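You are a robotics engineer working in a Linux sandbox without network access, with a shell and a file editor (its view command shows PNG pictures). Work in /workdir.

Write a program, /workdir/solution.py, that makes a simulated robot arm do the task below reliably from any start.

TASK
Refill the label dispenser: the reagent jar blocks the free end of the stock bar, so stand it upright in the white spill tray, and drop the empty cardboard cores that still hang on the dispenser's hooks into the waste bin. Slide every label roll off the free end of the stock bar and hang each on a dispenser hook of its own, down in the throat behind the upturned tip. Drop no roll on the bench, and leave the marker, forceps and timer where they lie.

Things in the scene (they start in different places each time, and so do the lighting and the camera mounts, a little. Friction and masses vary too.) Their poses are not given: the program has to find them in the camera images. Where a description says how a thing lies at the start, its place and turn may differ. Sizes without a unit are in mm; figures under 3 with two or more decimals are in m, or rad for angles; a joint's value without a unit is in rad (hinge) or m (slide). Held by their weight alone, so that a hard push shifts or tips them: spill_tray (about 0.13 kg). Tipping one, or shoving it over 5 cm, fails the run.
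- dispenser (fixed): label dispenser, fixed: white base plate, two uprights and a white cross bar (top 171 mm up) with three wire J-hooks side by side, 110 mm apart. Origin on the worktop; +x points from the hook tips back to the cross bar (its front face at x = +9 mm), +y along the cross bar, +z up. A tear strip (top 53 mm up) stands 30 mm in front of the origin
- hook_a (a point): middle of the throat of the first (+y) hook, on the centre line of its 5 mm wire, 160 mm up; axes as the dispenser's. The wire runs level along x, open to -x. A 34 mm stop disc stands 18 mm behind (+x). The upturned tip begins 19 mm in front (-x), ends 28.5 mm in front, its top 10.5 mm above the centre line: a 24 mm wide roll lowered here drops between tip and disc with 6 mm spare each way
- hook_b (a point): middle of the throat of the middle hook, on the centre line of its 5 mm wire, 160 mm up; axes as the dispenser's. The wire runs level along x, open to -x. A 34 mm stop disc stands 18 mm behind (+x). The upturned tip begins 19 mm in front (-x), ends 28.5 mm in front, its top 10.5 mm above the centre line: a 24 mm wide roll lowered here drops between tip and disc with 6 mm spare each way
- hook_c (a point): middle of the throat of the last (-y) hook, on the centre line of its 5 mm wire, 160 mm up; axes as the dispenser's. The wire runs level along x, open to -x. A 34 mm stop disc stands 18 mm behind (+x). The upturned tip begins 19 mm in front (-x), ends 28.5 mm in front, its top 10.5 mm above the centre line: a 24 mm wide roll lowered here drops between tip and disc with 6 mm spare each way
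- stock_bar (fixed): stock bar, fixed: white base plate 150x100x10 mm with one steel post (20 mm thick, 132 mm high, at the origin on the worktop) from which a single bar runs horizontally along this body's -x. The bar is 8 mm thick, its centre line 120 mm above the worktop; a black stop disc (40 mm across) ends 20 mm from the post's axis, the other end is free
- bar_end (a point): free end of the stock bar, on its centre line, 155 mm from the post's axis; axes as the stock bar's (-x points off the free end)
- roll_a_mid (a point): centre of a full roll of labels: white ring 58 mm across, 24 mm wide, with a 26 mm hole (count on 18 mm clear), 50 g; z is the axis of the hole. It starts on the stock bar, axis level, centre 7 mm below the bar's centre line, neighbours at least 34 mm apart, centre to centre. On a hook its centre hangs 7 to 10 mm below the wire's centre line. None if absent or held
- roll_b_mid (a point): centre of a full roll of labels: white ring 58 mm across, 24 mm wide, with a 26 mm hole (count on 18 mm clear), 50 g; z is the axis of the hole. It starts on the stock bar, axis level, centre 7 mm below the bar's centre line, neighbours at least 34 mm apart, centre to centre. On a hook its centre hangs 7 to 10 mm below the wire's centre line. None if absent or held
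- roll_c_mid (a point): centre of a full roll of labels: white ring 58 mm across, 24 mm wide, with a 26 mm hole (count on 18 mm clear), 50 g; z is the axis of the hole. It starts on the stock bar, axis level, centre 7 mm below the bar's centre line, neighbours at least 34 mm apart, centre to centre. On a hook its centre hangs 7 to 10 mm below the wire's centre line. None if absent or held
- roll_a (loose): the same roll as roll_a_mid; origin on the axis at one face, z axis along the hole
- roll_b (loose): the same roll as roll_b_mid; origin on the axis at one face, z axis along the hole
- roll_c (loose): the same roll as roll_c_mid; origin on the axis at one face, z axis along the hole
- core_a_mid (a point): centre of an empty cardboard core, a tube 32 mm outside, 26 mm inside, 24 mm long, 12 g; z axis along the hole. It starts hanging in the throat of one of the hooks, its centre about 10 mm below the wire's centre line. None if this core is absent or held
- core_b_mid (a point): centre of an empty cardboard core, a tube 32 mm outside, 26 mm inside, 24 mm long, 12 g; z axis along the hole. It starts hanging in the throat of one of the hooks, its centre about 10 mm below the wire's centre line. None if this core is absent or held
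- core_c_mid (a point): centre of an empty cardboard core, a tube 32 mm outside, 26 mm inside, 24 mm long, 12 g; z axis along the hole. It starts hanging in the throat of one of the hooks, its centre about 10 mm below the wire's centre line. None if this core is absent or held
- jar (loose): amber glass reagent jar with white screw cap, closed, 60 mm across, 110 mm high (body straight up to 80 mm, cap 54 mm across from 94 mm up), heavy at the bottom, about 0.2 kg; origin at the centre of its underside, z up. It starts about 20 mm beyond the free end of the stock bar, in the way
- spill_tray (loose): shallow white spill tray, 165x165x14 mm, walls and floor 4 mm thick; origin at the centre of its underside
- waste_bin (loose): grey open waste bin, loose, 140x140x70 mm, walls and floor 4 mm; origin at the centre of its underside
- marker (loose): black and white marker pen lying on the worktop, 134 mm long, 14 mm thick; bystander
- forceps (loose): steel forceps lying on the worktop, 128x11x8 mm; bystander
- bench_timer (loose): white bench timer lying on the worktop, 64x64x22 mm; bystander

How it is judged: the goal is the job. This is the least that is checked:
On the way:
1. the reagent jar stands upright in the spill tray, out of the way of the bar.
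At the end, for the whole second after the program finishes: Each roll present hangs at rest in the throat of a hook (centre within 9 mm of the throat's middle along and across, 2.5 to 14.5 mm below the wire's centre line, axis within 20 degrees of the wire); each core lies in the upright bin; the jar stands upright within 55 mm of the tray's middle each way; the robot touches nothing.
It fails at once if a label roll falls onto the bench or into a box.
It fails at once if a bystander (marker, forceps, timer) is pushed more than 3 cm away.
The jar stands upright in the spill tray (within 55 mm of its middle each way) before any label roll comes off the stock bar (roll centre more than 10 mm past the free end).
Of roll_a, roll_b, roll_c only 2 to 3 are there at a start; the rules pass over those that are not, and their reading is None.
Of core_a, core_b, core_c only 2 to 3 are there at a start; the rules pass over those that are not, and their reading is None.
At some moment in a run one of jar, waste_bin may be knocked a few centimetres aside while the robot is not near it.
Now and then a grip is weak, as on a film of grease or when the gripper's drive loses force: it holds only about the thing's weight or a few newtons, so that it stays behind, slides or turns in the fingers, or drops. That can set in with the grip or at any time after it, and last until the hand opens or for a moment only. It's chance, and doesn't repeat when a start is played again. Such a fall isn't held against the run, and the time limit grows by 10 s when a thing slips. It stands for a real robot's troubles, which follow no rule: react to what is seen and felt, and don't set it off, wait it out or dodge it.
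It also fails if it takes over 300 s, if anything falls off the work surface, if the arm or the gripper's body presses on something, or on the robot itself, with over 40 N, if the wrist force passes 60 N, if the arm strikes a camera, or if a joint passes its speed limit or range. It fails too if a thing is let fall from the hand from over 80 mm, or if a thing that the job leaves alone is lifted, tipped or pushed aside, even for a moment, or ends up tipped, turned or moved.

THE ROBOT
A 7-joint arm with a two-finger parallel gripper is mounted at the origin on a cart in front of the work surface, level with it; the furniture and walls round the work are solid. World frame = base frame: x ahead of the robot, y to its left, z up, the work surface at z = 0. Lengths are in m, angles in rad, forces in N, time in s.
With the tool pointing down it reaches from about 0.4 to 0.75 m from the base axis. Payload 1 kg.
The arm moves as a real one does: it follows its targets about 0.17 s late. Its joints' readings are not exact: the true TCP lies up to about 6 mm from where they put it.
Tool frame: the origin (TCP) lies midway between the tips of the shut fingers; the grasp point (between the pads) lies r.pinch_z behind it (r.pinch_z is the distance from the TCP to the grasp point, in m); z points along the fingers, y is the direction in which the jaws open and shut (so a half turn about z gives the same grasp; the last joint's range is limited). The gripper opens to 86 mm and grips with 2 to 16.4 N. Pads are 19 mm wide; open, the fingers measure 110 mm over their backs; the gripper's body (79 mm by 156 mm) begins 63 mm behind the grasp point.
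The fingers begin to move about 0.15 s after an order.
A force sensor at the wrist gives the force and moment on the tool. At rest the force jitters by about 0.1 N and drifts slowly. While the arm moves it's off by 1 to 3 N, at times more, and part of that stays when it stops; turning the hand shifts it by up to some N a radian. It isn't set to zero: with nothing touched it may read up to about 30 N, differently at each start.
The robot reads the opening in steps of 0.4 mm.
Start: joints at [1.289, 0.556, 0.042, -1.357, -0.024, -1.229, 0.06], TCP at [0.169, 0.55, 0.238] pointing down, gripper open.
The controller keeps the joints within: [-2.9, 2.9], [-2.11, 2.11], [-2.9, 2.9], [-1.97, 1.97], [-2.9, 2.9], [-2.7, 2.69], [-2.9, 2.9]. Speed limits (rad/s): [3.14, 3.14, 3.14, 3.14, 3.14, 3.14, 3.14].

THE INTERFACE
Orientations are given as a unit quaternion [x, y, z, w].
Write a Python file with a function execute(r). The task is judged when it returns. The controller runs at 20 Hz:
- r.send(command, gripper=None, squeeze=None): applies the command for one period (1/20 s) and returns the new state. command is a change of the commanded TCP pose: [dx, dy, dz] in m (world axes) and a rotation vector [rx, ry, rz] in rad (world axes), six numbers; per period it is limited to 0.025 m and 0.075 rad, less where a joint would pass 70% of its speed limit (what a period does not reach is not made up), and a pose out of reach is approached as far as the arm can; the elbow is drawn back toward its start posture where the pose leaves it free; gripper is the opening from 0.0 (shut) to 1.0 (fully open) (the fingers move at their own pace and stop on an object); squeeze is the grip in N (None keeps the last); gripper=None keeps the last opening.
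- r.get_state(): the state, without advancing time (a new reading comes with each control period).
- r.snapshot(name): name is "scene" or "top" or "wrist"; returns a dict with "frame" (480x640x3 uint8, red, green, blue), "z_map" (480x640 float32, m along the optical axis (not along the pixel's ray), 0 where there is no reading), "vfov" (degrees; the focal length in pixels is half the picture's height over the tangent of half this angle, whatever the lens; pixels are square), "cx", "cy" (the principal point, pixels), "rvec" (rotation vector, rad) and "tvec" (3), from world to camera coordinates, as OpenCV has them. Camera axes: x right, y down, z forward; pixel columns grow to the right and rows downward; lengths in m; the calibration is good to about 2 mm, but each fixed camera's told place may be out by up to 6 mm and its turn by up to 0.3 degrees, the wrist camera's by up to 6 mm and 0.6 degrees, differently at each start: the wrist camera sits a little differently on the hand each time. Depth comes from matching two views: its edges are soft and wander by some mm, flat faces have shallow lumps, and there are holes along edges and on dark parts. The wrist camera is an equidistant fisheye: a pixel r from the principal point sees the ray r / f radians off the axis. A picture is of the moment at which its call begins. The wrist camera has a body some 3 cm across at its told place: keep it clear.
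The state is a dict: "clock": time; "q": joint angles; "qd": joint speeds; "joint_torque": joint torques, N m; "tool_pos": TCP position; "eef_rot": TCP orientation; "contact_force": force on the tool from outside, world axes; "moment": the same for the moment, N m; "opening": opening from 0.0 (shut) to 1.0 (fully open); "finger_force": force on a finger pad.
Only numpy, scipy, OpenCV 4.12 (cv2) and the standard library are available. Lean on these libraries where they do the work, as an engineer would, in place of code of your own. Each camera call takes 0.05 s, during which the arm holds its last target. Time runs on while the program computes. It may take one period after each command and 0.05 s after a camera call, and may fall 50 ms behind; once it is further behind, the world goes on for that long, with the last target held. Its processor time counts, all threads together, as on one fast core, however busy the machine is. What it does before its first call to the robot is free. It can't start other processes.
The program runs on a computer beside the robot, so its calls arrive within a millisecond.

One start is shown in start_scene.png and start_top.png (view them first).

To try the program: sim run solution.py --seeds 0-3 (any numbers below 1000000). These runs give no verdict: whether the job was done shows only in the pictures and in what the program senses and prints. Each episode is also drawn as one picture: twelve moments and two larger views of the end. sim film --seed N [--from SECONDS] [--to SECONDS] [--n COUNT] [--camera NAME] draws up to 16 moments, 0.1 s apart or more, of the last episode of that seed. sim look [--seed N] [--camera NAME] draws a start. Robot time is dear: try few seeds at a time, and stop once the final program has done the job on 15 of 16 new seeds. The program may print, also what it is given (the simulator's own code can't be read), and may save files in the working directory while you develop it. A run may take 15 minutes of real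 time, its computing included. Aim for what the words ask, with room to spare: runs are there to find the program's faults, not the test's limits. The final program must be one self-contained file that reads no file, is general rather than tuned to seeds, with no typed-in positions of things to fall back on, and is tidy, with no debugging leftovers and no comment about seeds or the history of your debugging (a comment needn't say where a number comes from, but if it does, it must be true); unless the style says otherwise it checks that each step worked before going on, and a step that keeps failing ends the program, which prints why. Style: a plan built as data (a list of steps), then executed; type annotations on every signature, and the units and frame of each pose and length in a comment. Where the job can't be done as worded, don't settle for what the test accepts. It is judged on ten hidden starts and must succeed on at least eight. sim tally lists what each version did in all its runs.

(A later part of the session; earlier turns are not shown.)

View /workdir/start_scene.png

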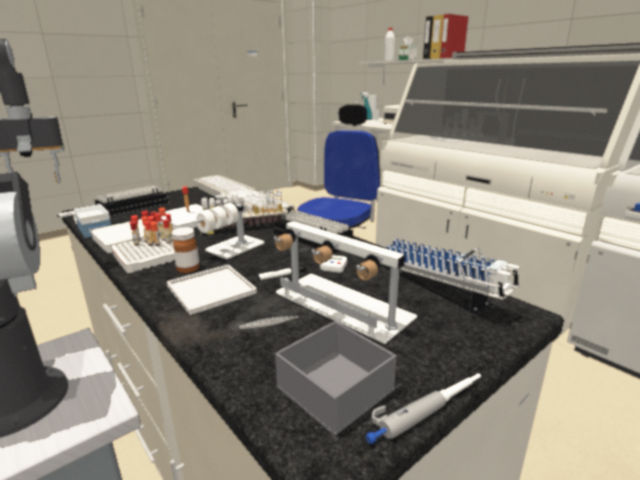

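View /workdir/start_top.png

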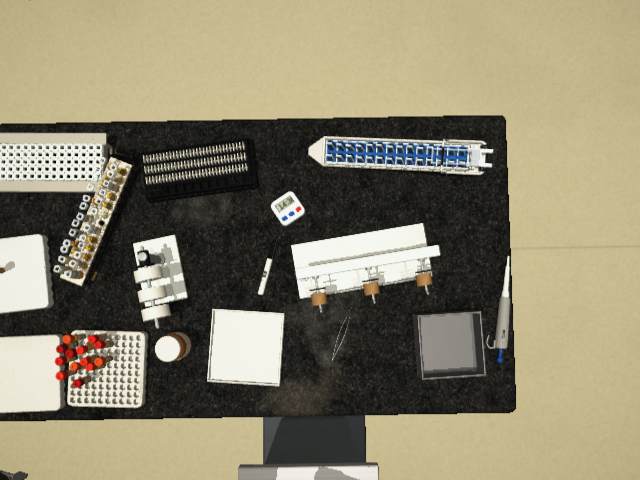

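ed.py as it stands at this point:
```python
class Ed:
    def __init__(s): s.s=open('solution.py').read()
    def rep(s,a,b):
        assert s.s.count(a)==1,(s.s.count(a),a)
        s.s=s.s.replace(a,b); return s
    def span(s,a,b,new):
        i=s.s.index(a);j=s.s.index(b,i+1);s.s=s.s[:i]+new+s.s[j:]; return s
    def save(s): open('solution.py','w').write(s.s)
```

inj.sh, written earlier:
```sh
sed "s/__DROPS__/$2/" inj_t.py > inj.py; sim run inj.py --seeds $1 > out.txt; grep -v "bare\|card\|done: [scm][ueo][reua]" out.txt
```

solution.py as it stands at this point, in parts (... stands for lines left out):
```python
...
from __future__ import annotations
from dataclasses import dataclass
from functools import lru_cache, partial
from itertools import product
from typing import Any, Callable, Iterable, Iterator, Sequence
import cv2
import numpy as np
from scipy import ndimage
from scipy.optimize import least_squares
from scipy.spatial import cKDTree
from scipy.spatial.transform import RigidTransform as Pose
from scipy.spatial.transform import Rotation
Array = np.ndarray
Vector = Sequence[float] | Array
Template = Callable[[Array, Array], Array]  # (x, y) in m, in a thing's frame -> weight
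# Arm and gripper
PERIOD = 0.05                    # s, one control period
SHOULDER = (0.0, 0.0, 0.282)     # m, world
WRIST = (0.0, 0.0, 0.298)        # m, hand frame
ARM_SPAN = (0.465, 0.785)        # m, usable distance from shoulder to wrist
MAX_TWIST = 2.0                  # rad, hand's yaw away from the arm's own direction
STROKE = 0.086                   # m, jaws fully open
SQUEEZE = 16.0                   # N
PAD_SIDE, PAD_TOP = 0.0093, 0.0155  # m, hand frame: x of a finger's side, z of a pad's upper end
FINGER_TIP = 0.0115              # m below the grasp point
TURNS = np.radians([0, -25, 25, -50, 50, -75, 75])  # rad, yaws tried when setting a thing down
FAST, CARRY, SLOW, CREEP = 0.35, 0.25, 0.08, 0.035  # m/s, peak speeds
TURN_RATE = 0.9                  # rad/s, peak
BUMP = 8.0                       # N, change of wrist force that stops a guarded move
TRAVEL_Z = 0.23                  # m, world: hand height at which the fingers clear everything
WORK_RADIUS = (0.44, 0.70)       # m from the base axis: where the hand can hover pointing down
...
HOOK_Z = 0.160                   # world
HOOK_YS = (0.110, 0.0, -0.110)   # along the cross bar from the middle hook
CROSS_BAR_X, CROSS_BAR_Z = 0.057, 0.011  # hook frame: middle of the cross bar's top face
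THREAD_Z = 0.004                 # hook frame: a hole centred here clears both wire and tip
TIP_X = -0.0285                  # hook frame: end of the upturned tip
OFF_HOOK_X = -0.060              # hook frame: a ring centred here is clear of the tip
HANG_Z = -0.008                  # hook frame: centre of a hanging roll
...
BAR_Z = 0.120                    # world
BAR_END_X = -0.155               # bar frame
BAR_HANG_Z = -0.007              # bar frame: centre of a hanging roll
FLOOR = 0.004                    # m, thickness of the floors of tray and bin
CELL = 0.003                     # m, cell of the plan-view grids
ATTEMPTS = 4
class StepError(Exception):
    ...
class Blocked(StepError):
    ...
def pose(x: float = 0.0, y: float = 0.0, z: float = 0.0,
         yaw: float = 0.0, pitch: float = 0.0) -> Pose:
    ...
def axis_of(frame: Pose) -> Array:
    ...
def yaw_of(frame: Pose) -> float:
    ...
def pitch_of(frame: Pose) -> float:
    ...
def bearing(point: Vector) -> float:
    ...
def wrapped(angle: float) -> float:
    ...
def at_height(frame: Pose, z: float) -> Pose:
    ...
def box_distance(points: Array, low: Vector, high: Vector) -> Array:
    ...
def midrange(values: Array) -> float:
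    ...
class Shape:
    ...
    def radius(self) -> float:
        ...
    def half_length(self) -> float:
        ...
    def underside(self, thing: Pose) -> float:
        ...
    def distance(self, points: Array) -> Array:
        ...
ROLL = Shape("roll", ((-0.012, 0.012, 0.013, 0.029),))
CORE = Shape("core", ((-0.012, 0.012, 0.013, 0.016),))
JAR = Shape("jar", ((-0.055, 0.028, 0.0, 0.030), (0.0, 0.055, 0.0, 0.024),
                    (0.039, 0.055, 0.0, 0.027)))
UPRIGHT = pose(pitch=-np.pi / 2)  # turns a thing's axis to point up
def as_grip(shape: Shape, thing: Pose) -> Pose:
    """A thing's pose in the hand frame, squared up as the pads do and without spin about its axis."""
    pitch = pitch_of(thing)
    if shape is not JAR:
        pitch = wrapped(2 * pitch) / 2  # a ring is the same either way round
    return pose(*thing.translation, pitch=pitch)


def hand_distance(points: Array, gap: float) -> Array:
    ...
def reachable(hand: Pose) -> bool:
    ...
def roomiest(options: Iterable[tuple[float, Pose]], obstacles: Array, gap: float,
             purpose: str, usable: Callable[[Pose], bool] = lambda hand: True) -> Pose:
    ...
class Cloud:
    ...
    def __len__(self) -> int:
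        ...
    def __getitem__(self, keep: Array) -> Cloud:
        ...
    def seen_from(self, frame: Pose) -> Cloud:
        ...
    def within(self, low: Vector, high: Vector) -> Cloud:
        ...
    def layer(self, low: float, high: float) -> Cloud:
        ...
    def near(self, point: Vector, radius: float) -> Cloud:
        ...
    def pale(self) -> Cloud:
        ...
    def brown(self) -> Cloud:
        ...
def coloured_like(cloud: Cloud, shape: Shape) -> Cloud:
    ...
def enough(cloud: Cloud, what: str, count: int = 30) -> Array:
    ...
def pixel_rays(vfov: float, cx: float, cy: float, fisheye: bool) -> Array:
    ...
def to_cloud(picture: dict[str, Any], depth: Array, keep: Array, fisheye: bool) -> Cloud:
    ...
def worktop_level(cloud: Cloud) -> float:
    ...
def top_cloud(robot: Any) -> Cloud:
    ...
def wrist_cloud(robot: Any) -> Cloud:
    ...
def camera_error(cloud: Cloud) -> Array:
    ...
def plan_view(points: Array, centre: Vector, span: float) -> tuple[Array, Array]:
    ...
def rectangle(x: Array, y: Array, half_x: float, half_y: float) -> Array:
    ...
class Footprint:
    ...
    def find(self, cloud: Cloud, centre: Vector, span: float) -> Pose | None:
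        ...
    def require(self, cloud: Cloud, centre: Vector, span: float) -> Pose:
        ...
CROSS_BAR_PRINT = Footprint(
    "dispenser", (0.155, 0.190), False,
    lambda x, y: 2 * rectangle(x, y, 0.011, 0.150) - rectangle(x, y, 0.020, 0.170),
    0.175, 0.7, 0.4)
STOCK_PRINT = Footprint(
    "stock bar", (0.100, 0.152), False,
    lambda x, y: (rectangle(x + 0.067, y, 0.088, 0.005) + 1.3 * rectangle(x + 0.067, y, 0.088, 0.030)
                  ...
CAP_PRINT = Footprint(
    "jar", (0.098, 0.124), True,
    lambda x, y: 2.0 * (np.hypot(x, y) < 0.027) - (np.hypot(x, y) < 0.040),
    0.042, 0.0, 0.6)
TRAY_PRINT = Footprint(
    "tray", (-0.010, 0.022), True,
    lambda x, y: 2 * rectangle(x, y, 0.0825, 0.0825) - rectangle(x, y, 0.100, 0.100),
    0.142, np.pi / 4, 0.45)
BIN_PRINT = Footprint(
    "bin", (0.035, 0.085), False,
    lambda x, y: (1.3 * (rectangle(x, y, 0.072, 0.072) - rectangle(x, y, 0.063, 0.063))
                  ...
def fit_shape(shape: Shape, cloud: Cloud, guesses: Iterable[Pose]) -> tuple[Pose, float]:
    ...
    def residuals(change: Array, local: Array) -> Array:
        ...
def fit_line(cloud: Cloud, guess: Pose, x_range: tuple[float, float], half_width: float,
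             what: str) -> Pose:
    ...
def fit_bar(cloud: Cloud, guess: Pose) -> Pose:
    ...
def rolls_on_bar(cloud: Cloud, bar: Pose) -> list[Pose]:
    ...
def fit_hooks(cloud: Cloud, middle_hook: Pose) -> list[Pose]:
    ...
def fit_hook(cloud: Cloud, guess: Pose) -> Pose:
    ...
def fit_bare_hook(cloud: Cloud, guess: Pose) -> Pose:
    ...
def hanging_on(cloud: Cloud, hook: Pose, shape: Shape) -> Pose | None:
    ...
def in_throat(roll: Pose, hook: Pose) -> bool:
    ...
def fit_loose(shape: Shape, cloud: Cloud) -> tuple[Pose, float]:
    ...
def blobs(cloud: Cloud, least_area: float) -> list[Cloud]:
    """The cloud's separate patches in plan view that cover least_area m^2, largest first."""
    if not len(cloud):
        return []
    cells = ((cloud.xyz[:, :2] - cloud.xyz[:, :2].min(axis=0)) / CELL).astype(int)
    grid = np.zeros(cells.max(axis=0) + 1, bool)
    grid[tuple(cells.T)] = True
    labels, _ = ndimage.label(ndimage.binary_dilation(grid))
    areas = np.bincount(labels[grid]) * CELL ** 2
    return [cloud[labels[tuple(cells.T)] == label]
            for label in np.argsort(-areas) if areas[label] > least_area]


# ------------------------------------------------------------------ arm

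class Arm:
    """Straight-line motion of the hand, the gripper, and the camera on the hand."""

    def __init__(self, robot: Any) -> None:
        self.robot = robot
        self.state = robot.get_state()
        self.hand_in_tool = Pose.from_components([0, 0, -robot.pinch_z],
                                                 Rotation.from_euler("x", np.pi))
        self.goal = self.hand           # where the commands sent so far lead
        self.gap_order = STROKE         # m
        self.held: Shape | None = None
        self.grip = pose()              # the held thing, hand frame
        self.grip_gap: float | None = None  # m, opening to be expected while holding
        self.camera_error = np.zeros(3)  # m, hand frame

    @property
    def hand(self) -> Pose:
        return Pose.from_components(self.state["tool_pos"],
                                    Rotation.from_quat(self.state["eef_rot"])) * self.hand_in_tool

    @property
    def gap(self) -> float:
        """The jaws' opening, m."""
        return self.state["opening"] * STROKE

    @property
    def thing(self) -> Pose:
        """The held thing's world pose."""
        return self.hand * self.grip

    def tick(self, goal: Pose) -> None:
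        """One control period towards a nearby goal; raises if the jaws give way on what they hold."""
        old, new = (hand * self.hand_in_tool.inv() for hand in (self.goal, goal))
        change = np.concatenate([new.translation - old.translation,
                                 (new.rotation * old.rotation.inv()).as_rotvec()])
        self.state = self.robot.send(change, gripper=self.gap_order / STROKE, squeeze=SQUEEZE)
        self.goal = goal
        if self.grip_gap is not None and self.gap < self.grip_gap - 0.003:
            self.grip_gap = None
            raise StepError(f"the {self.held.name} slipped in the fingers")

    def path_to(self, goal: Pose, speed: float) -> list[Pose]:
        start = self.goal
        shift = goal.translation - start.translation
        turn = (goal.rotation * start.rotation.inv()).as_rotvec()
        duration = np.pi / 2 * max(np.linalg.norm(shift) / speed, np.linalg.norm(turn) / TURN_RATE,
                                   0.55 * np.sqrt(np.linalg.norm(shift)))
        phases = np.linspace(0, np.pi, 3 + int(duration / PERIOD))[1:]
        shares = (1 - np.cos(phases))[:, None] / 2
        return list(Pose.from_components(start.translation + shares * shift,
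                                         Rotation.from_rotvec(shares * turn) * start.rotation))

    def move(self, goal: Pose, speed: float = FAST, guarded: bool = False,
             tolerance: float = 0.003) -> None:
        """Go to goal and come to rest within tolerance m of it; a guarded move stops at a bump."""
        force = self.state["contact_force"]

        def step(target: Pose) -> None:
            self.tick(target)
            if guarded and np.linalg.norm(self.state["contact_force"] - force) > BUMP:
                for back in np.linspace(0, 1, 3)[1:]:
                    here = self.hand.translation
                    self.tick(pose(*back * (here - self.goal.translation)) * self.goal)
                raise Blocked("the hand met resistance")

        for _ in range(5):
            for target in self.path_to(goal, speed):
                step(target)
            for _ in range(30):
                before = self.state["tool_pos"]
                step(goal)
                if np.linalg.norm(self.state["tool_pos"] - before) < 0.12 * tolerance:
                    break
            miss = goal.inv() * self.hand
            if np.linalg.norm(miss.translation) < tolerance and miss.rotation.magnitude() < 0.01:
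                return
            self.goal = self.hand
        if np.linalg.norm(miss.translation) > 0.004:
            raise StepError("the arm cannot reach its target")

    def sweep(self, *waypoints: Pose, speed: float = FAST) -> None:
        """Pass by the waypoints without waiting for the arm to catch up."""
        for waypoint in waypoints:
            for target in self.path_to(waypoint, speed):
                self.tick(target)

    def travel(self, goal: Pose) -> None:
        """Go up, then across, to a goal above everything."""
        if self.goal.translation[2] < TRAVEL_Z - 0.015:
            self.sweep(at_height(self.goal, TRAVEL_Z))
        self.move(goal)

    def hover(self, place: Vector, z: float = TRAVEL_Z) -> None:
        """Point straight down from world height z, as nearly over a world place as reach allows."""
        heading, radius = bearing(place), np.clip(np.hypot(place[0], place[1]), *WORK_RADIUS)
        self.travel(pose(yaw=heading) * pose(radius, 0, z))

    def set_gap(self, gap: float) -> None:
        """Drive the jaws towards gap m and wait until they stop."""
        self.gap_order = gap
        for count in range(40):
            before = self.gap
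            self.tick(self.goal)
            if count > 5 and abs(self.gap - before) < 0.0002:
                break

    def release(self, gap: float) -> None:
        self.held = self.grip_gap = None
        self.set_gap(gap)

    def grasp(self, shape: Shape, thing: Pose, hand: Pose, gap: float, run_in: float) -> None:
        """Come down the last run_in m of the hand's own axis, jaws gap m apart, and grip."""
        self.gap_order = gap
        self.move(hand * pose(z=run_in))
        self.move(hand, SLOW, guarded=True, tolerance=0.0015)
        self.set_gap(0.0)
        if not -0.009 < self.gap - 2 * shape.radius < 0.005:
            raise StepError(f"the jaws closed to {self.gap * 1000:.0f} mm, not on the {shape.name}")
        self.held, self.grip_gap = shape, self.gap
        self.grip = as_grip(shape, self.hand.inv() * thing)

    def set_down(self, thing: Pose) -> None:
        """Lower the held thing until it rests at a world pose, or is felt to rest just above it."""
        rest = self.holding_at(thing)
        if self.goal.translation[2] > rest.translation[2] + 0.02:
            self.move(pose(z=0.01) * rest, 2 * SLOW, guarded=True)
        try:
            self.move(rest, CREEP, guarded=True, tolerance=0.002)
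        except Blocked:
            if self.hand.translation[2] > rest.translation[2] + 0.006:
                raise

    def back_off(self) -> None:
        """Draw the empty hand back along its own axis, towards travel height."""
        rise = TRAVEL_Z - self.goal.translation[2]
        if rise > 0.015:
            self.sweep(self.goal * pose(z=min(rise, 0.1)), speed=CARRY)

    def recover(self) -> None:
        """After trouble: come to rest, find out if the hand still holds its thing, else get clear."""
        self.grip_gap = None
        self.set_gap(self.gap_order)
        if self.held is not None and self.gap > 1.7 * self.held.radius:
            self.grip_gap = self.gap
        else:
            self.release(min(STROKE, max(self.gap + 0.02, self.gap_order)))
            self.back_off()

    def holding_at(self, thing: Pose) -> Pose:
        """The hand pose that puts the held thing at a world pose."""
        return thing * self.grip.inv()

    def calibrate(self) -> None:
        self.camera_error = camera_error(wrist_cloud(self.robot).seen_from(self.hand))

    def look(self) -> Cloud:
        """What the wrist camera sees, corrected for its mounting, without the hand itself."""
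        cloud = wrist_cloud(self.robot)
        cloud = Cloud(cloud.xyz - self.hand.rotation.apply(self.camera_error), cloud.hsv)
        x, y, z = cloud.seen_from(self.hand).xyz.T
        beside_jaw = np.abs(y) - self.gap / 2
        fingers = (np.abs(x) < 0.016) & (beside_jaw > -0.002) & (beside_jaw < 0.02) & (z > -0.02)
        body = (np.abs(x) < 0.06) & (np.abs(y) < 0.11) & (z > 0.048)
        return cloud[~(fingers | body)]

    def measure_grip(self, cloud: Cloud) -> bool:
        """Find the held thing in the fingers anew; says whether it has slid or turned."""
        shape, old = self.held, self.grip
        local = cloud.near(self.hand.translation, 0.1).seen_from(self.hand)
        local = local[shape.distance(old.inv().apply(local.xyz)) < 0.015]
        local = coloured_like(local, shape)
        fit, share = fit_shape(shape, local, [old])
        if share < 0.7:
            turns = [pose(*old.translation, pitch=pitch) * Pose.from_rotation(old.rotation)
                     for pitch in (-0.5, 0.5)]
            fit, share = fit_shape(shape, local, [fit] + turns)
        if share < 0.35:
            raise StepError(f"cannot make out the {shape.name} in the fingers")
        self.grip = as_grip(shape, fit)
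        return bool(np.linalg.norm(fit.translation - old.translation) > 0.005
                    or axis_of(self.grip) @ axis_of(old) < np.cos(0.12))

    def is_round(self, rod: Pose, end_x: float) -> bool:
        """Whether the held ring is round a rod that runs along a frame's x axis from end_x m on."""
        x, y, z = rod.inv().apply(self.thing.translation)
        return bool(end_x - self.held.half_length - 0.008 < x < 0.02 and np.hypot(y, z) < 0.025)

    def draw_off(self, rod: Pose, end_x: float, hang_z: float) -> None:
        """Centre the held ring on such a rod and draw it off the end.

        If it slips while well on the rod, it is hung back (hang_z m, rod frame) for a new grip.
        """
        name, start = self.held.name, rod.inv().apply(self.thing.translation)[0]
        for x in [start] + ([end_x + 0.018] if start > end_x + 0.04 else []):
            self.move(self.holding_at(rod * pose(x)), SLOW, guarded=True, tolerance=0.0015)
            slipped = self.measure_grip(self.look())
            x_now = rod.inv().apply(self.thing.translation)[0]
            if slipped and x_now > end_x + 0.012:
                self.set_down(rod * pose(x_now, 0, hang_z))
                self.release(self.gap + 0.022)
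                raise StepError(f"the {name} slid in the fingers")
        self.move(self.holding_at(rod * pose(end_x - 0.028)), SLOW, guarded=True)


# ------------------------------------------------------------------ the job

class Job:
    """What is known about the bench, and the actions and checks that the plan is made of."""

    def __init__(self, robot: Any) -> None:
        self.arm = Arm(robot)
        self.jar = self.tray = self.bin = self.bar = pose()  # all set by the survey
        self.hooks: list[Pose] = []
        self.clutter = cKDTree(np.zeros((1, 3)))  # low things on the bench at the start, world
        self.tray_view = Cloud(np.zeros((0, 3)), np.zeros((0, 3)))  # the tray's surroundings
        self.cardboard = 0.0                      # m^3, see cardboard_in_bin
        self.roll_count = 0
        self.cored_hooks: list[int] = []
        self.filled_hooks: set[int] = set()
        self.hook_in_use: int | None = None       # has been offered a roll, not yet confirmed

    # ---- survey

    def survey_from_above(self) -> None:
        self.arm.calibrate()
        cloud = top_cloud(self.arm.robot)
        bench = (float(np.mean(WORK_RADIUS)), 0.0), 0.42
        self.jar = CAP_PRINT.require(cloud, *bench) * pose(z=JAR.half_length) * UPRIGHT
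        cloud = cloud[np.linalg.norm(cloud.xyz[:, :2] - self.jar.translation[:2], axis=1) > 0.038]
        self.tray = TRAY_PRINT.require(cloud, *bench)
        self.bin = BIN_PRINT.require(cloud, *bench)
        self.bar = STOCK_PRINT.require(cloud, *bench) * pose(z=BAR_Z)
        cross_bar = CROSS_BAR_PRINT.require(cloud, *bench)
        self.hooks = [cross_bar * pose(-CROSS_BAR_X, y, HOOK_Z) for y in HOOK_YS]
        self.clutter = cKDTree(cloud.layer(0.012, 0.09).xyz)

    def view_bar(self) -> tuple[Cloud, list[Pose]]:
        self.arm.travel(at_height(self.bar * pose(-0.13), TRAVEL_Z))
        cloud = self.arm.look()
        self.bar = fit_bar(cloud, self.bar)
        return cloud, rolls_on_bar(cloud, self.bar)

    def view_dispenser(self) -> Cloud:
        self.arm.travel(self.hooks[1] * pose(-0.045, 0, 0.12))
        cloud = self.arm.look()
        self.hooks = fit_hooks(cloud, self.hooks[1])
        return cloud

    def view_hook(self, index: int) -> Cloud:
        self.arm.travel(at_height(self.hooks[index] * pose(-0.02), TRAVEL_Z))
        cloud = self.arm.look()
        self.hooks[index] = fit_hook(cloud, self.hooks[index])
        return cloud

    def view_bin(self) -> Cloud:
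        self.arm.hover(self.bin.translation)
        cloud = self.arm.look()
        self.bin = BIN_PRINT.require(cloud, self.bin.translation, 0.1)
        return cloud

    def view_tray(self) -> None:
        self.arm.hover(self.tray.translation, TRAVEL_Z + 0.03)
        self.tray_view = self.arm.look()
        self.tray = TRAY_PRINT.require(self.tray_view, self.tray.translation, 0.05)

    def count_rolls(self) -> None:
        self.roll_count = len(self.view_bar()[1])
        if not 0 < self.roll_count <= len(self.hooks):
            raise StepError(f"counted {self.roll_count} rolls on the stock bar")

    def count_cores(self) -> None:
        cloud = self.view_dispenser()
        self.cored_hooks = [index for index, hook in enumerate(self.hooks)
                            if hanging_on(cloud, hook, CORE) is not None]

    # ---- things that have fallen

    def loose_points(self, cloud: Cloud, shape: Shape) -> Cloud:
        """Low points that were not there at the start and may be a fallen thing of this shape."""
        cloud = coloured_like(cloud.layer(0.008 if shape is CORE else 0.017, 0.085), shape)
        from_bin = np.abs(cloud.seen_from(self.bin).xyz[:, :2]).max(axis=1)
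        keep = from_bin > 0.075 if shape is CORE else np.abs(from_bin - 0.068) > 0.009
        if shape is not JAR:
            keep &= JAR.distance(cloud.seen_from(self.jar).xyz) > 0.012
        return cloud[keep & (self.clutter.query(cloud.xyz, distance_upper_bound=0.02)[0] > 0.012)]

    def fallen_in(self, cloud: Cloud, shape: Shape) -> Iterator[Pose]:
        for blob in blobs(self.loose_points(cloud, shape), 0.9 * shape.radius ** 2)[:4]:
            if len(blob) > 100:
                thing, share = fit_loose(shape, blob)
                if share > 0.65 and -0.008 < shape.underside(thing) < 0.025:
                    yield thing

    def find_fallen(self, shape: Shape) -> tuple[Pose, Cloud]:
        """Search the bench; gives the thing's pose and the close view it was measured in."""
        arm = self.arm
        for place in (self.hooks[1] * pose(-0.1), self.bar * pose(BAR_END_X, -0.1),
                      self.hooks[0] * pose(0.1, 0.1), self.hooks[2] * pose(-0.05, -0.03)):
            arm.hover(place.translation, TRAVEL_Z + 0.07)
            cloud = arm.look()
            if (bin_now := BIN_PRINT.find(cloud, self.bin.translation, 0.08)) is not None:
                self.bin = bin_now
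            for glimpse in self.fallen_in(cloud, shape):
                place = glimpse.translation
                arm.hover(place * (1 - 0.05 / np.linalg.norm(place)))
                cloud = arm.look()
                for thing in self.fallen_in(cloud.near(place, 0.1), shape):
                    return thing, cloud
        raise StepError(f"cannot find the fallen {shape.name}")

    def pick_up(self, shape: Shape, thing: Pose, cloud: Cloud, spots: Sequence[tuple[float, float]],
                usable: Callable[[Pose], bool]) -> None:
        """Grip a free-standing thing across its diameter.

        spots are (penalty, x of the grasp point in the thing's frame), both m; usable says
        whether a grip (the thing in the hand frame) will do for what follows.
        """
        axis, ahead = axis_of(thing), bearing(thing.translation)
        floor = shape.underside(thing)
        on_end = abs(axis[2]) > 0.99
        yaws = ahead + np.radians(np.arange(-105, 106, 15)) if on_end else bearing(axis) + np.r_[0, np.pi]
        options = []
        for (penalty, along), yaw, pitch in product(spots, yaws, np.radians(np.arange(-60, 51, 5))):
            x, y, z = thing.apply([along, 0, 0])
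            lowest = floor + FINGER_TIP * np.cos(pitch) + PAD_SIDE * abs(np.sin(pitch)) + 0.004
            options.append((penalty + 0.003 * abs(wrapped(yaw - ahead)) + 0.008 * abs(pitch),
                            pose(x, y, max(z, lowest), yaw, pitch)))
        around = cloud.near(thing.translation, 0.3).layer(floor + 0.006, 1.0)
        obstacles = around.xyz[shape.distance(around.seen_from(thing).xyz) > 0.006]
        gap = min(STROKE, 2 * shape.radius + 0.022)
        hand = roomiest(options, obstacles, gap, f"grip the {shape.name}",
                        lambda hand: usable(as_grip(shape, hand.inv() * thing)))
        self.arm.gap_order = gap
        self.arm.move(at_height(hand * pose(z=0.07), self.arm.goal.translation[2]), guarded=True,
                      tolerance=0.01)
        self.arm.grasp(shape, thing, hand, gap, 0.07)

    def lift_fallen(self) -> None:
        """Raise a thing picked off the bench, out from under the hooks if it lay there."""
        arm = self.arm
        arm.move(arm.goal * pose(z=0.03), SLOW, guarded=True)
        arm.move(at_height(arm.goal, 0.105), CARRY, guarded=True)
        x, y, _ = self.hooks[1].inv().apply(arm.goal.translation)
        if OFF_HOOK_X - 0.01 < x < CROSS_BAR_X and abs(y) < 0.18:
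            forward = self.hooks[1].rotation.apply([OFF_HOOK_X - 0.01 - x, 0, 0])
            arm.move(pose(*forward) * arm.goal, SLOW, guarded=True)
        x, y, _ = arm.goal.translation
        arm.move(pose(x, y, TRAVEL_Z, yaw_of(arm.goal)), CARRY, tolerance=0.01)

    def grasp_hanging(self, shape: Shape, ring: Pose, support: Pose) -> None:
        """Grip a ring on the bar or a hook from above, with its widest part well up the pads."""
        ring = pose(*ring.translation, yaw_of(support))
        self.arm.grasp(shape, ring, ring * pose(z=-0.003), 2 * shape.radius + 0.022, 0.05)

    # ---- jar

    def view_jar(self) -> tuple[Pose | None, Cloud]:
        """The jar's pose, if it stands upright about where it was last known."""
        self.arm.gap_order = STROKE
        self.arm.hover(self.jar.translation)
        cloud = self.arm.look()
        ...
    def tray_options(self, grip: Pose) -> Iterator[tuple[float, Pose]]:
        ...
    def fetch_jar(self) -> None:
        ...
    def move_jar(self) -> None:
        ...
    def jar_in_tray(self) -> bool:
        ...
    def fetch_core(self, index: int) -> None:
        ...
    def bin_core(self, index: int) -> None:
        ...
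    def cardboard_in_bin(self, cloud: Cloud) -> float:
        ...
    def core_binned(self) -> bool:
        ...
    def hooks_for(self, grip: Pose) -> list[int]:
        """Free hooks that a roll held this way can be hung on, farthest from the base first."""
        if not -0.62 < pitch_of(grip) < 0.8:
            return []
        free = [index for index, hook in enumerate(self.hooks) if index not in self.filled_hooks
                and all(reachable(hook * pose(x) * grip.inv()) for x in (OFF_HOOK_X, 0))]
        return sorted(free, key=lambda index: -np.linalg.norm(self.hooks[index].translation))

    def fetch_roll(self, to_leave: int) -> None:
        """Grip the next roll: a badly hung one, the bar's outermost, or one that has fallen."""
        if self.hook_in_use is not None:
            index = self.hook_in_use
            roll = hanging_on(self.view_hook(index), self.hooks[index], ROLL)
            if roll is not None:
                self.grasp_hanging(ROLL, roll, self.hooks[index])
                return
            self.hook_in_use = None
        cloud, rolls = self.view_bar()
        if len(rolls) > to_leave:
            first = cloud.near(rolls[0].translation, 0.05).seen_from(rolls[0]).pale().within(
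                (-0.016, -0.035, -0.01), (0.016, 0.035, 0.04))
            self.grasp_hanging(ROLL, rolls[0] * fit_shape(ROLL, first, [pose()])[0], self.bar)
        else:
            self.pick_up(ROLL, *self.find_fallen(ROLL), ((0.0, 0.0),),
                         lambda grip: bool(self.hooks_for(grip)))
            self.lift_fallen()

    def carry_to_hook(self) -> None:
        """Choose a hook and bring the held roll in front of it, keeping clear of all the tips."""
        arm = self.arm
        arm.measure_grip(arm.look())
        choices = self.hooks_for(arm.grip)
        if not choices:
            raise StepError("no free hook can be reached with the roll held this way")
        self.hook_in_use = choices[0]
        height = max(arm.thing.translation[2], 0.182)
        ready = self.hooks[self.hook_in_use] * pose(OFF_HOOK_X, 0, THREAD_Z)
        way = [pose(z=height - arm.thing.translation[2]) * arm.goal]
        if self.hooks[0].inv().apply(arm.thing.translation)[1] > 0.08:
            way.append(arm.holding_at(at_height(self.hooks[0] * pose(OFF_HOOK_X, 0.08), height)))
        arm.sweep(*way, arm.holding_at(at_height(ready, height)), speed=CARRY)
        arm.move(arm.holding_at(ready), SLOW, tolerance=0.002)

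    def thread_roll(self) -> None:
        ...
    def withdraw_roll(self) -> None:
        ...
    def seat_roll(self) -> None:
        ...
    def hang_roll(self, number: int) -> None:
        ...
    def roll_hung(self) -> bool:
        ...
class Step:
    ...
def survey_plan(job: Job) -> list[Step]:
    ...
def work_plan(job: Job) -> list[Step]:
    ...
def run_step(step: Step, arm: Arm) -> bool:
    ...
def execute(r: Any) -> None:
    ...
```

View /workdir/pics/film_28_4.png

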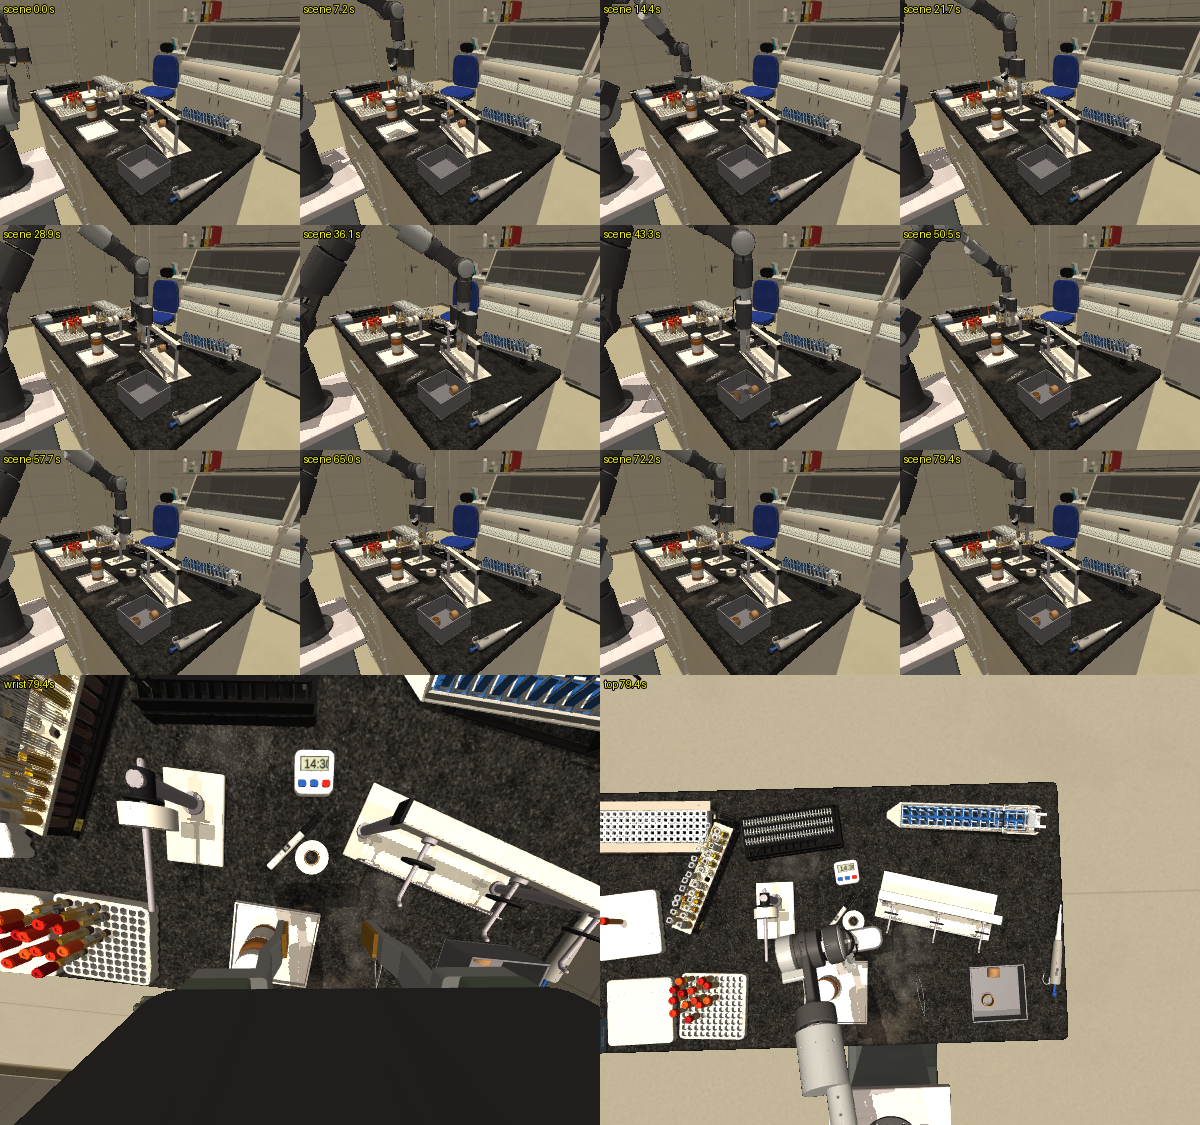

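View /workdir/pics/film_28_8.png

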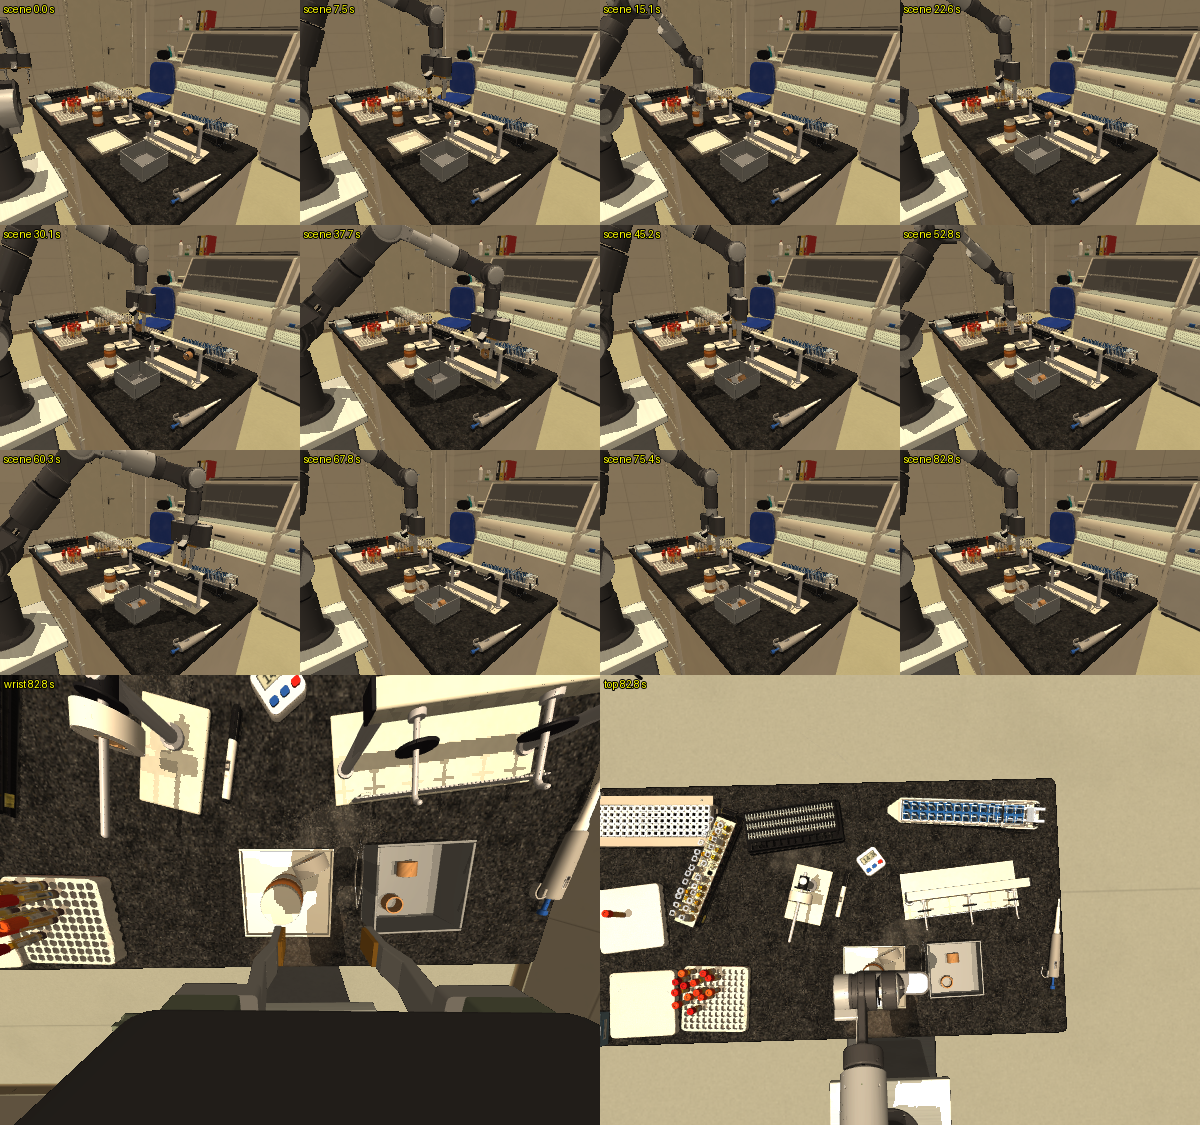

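```bash
cd /workdir; python3 - <<'E'
from ed import Ed
e=Ed()
e.rep("        self.gap_order = STROKE         # m\n","        self.gap_order = STROKE         # m\n        self.squeeze = SQUEEZE          # N\n")
e.rep("squeeze=SQUEEZE)","squeeze=self.squeeze)")
e.rep("        self.grip_gap = None\n        self.set_gap(self.gap_order)","        self.grip_gap, self.squeeze = None, SQUEEZE\n        self.set_gap(self.gap_order)")
e.rep("SQUEEZE = 16.0                   # N\n","SQUEEZE = 16.0                   # N\nLIGHT_SQUEEZE = 6.0              # N, lets a thing be turned between the pads\n")
e.rep("if not -0.62 < pitch_of(grip) < 0.8:","if not -0.3 < pitch_of(grip) < 0.8:")
e.rep("pitch = wrapped(2 * pitch) / 2  # a ring is the same either way round","pitch = (pitch + 2.0) % np.pi - 2.0  # a ring is the same either way round")
e.rep("lambda grip: bool(self.hooks_for(grip)))","lambda grip: pitch_of(grip) < 0 or bool(self.hooks_for(grip)))")
e.rep('''    # ---- jar
''','''    def turn_in_fingers(self, contact: Vector, end_pitch: float) -> None:
        """Raise the held thing's pitch in the hand by rolling it over the cross bar's back edge.

        contact is the point that bears on the edge, m, in the thing's frame.
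        """
        arm = self.arm
        edge = self.hooks[0] * pose(CROSS_BAR_X + 0.010, HOOK_YS[2] / 2, CROSS_BAR_Z)
        start_pitch = end_pitch - (end_pitch - pitch_of(arm.grip)) % (2 * np.pi)
        centres = [edge * pose(pitch=pitch) * pose(*contact).inv()
                   for pitch in np.linspace(start_pitch, end_pitch, 50)]
        arc = [pose(*centre.translation, yaw_of(edge)) * pose(*arm.grip.translation).inv()
               for centre in centres]
        arm.travel(at_height(arc[0], TRAVEL_Z + 0.02))
        arm.move(pose(z=0.003) * arc[0], SLOW, guarded=True, tolerance=0.0015)
        arm.squeeze = LIGHT_SQUEEZE
        for hand in arc + arc[-1:] * 8:
            arm.tick(hand)
        arm.squeeze = SQUEEZE
        arm.grip = pose(*arm.grip.translation, pitch=end_pitch)
        arm.move(arc[-1] * pose(0.015), SLOW)
        arm.move(at_height(arm.goal, TRAVEL_Z + 0.03), CARRY)
        arm.measure_grip(arm.look())

    # ---- jar
''')
e.rep('''        choices = self.hooks_for(arm.grip)
''','''        if pitch_of(arm.grip) < 0 and not self.hooks_for(arm.grip):
            self.turn_in_fingers((-ROLL.half_length, 0, 0.022), 0.0)
        choices = self.hooks_for(arm.grip)
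''')
e.rep('''            slipped = self.measure_grip(self.look())
''','''            slipped = self.measure_grip(self.look()) or self.state["finger_force"] < SQUEEZE / 4
''')
e.rep("If it slips while well on the rod, it is hung back (hang_z m, rod frame) for a new grip.","If it slips or the grip goes slack while it is well on the rod, it is hung back\n        (at hang_z m in the rod's frame) to be gripped anew.")
e.rep('raise StepError(f"the {name} slid in the fingers")','raise StepError(f"the grip on the {name} was not firm")')
e.save()
E
sh inj.sh 4,8 "dict(core=.5,roll=1.5)"
```

```text
seed 4: ran (125.82 s, 2.32 s of it while the program computed)
  peaks (forces smoothed over 0.04 s; joint_speed as a share of its limit): {'wrist_N': 6.51, 'joint_speed': 0.27}
  printed:
           grip the jar [451.1, 284.8, 102.0, 32.3, -0.0]
          t=14.9 grip jar [0.5, -0.4, -46.8, -0.0, -90.6] gap 53.8 F 16.0 
           stand the jar in the tray [423.2, 149.0, 105.8, 18.1, 0.6]
          t=16.3 grip jar [0.5, -0.0, -46.8, -0.0, -90.5] gap 53.8 F 16.0 
      20.7 s  done: stand the jar in the tray
          t=26.2 grip core [-0.2, -0.9, 5.3, -0.0, 0.6] gap 31.0 F 16.0 
       INJECT 28.1083 [ 0.502 -0.109  0.209]
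          t=28.31 force 0.0 gap 34.3
          dump /workdir/data/e1957_1.pkl
      28.6 s  trouble in 'bin the core from hook b': the core slipped in the fingers
          t=28.61 force 0.0 gap 18.0
          fallen [ 0.471 -0.158  0.015] [ 0.94 -0.35  0.  ] 34.2167
           grip the core [471.2, -158.2, 15.4, -20.4, 0.0]
           lower the core into the bin [397.0, -287.0, 56.0, -35.9, 0.0]
      45.8 s  done: bin the core from hook b
          t=50.4 grip core [0.8, 0.2, 3.3, 0.0, -0.0] gap 31.0 F 16.0 
           lower the core into the bin [422.0, -286.8, 56.0, -36.0, 0.0]
      57.3 s  done: bin the core from hook c
          t=65.4 grip roll [0.1, -0.1, 3.6, -0.0, 0.7] gap 57.7 F 16.0 
          t=66.9 grip roll [0.1, -0.0, 3.7, -0.0, 0.8] gap 57.7 F 16.0 
          t=68.2 grip roll [0.1, -0.0, 3.7, -0.0, 0.8] gap 57.7 F 16.0 
       INJECT 69.7333 [0.518 0.148 0.168]
          t=69.93 force 0.0 gap 61.4
          dump /workdir/data/e1957_2.pkl
      70.2 s  trouble in 'hang roll 1 of 2': the roll slipped in the fingers
          t=70.23 force 0.0 gap 44.8
          fallen [0.516 0.008 0.029] [-0.95  0.31 -0.  ] 78.3667
           grip the roll [516.2, 8.0, 29.0, -18.1, -5.3]
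          t=84.63 force 6.7 gap 57.0
          t=84.73 force 16.0 gap 56.7
          t=85.3 grip roll [-2.0, -0.0, -2.8, -0.0, 7.6] gap 56.7 F 16.0 
          t=87.3 grip roll [-2.1, -0.1, -2.8, -0.0, 7.5] gap 56.7 F 16.0 
          t=90.2 grip roll [-2.0, -0.1, -2.9, -0.0, 7.4] gap 56.7 F 16.0 
          hung [-0.0, -0.4, -7.4, -1.1, 1.3]
      92.8 s  done: hang roll 1 of 2
          t=98.5 grip roll [1.8, -0.1, 3.5, -0.0, 0.9] gap 57.7 F 16.0 
          t=100.8 grip roll [1.8, -0.0, 3.6, -0.0, 1.0] gap 57.7 F 16.0 
          t=102.1 grip roll [1.8, -0.0, 3.5, -0.0, 1.0] gap 57.7 F 16.0 
          t=106.7 grip roll [1.8, 0.1, 3.6, -0.0, 0.8] gap 57.7 F 16.0 
          t=108.6 grip roll [1.8, 0.1, 3.6, -0.0, 0.8] gap 57.7 F 16.0 
          t=110.0 grip roll [1.8, 0.0, 3.5, -0.0, 0.7] gap 57.7 F 16.0 
          t=114.3 grip roll [1.8, 0.0, 3.5, -0.0, 0.7] gap 57.7 F 16.0 
          dump /workdir/data/e1957_3.pkl
     116.9 s  trouble in 'hang roll 2 of 2': the arm cannot reach its target
          t=117.2 grip roll [1.8, -0.0, 3.5, -0.0, 1.0] gap 57.7 F 16.0 
          hung [0.2, -0.9, -9.6, 2.5, 0.2]
     121.4 s  done: hang roll 2 of 2
    Finished: the dispenser is refilled.
seed 8: ran (80.86 s, 3.86 s of it while the program computed)
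  peaks (forces smoothed over 0.04 s; joint_speed as a share of its limit): {'wrist_N': 4.05, 'joint_speed': 0.29}
  printed:
           grip the jar [476.4, 245.1, 101.8, 27.2, 5.6]
          t=16.4 grip jar [5.2, 0.3, -45.6, -0.0, -95.7] gap 53.8 F 16.0 
           stand the jar in the tray [421.4, 31.7, 104.8, 4.3, 5.7]
          t=18.2 grip jar [5.2, 0.2, -45.6, -0.0, -95.7] gap 53.8 F 16.0 
      22.5 s  done: stand the jar in the tray
          t=27.1 grip core [-2.6, -0.1, 3.9, 0.0, -0.6] gap 30.7 F 16.0 
       INJECT 29.025 [ 0.515 -0.109  0.209]
          t=29.23 force 0.0 gap 34.3
          dump /workdir/data/e1100_1.pkl
      29.5 s  trouble in 'bin the core from hook a': the core slipped in the fingers
          t=29.52 force 0.0 gap 17.7
      31.3 s  done: bin the core from hook a
          t=36.2 grip core [-1.6, 0.1, 3.5, -0.0, 0.1] gap 30.7 F 16.0 
           lower the core into the bin [440.5, -180.5, 56.0, -22.3, 0.0]
      42.9 s  done: bin the core from hook c
          t=50.8 grip roll [-0.6, -0.1, 3.5, -0.0, 0.7] gap 57.7 F 15.9 
          t=52.3 grip roll [-0.6, -0.1, 3.6, -0.0, 0.8] gap 57.7 F 15.9 
       INJECT 53.85 [0.503 0.103 0.168]
          t=54.05 force 0.0 gap 61.4
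          dump /workdir/data/e1100_2.pkl
      54.3 s  trouble in 'hang roll 1 of 2': the roll slipped in the fingers
          t=54.35 force 0.0 gap 44.8
          fallen [ 0.452 -0.02   0.016] [-0.  0.  1.] 64.8667
          dump /workdir/data/e1100_3.pkl
      64.9 s  trouble in 'hang roll 1 of 2': no room or reach to grip the roll
          fallen [ 0.452 -0.02   0.016] [-0.    0.01  1.  ] 71.9917
      72.0 s  trouble in 'hang roll 1 of 2': no room or reach to grip the roll
          fallen [ 0.452 -0.02   0.016] [-0.01  0.01  1.  ] 79.1
      79.1 s  trouble in 'hang roll 1 of 2': no room or reach to grip the roll
    Stopped: 'hang roll 1 of 2' failed 4 times, for the reasons above.
seed 4 drawn, picture: /workdir/pics/film_30_4.png
seed 8 drawn, picture: /workdir/pics/film_30_8.png
2 run
```

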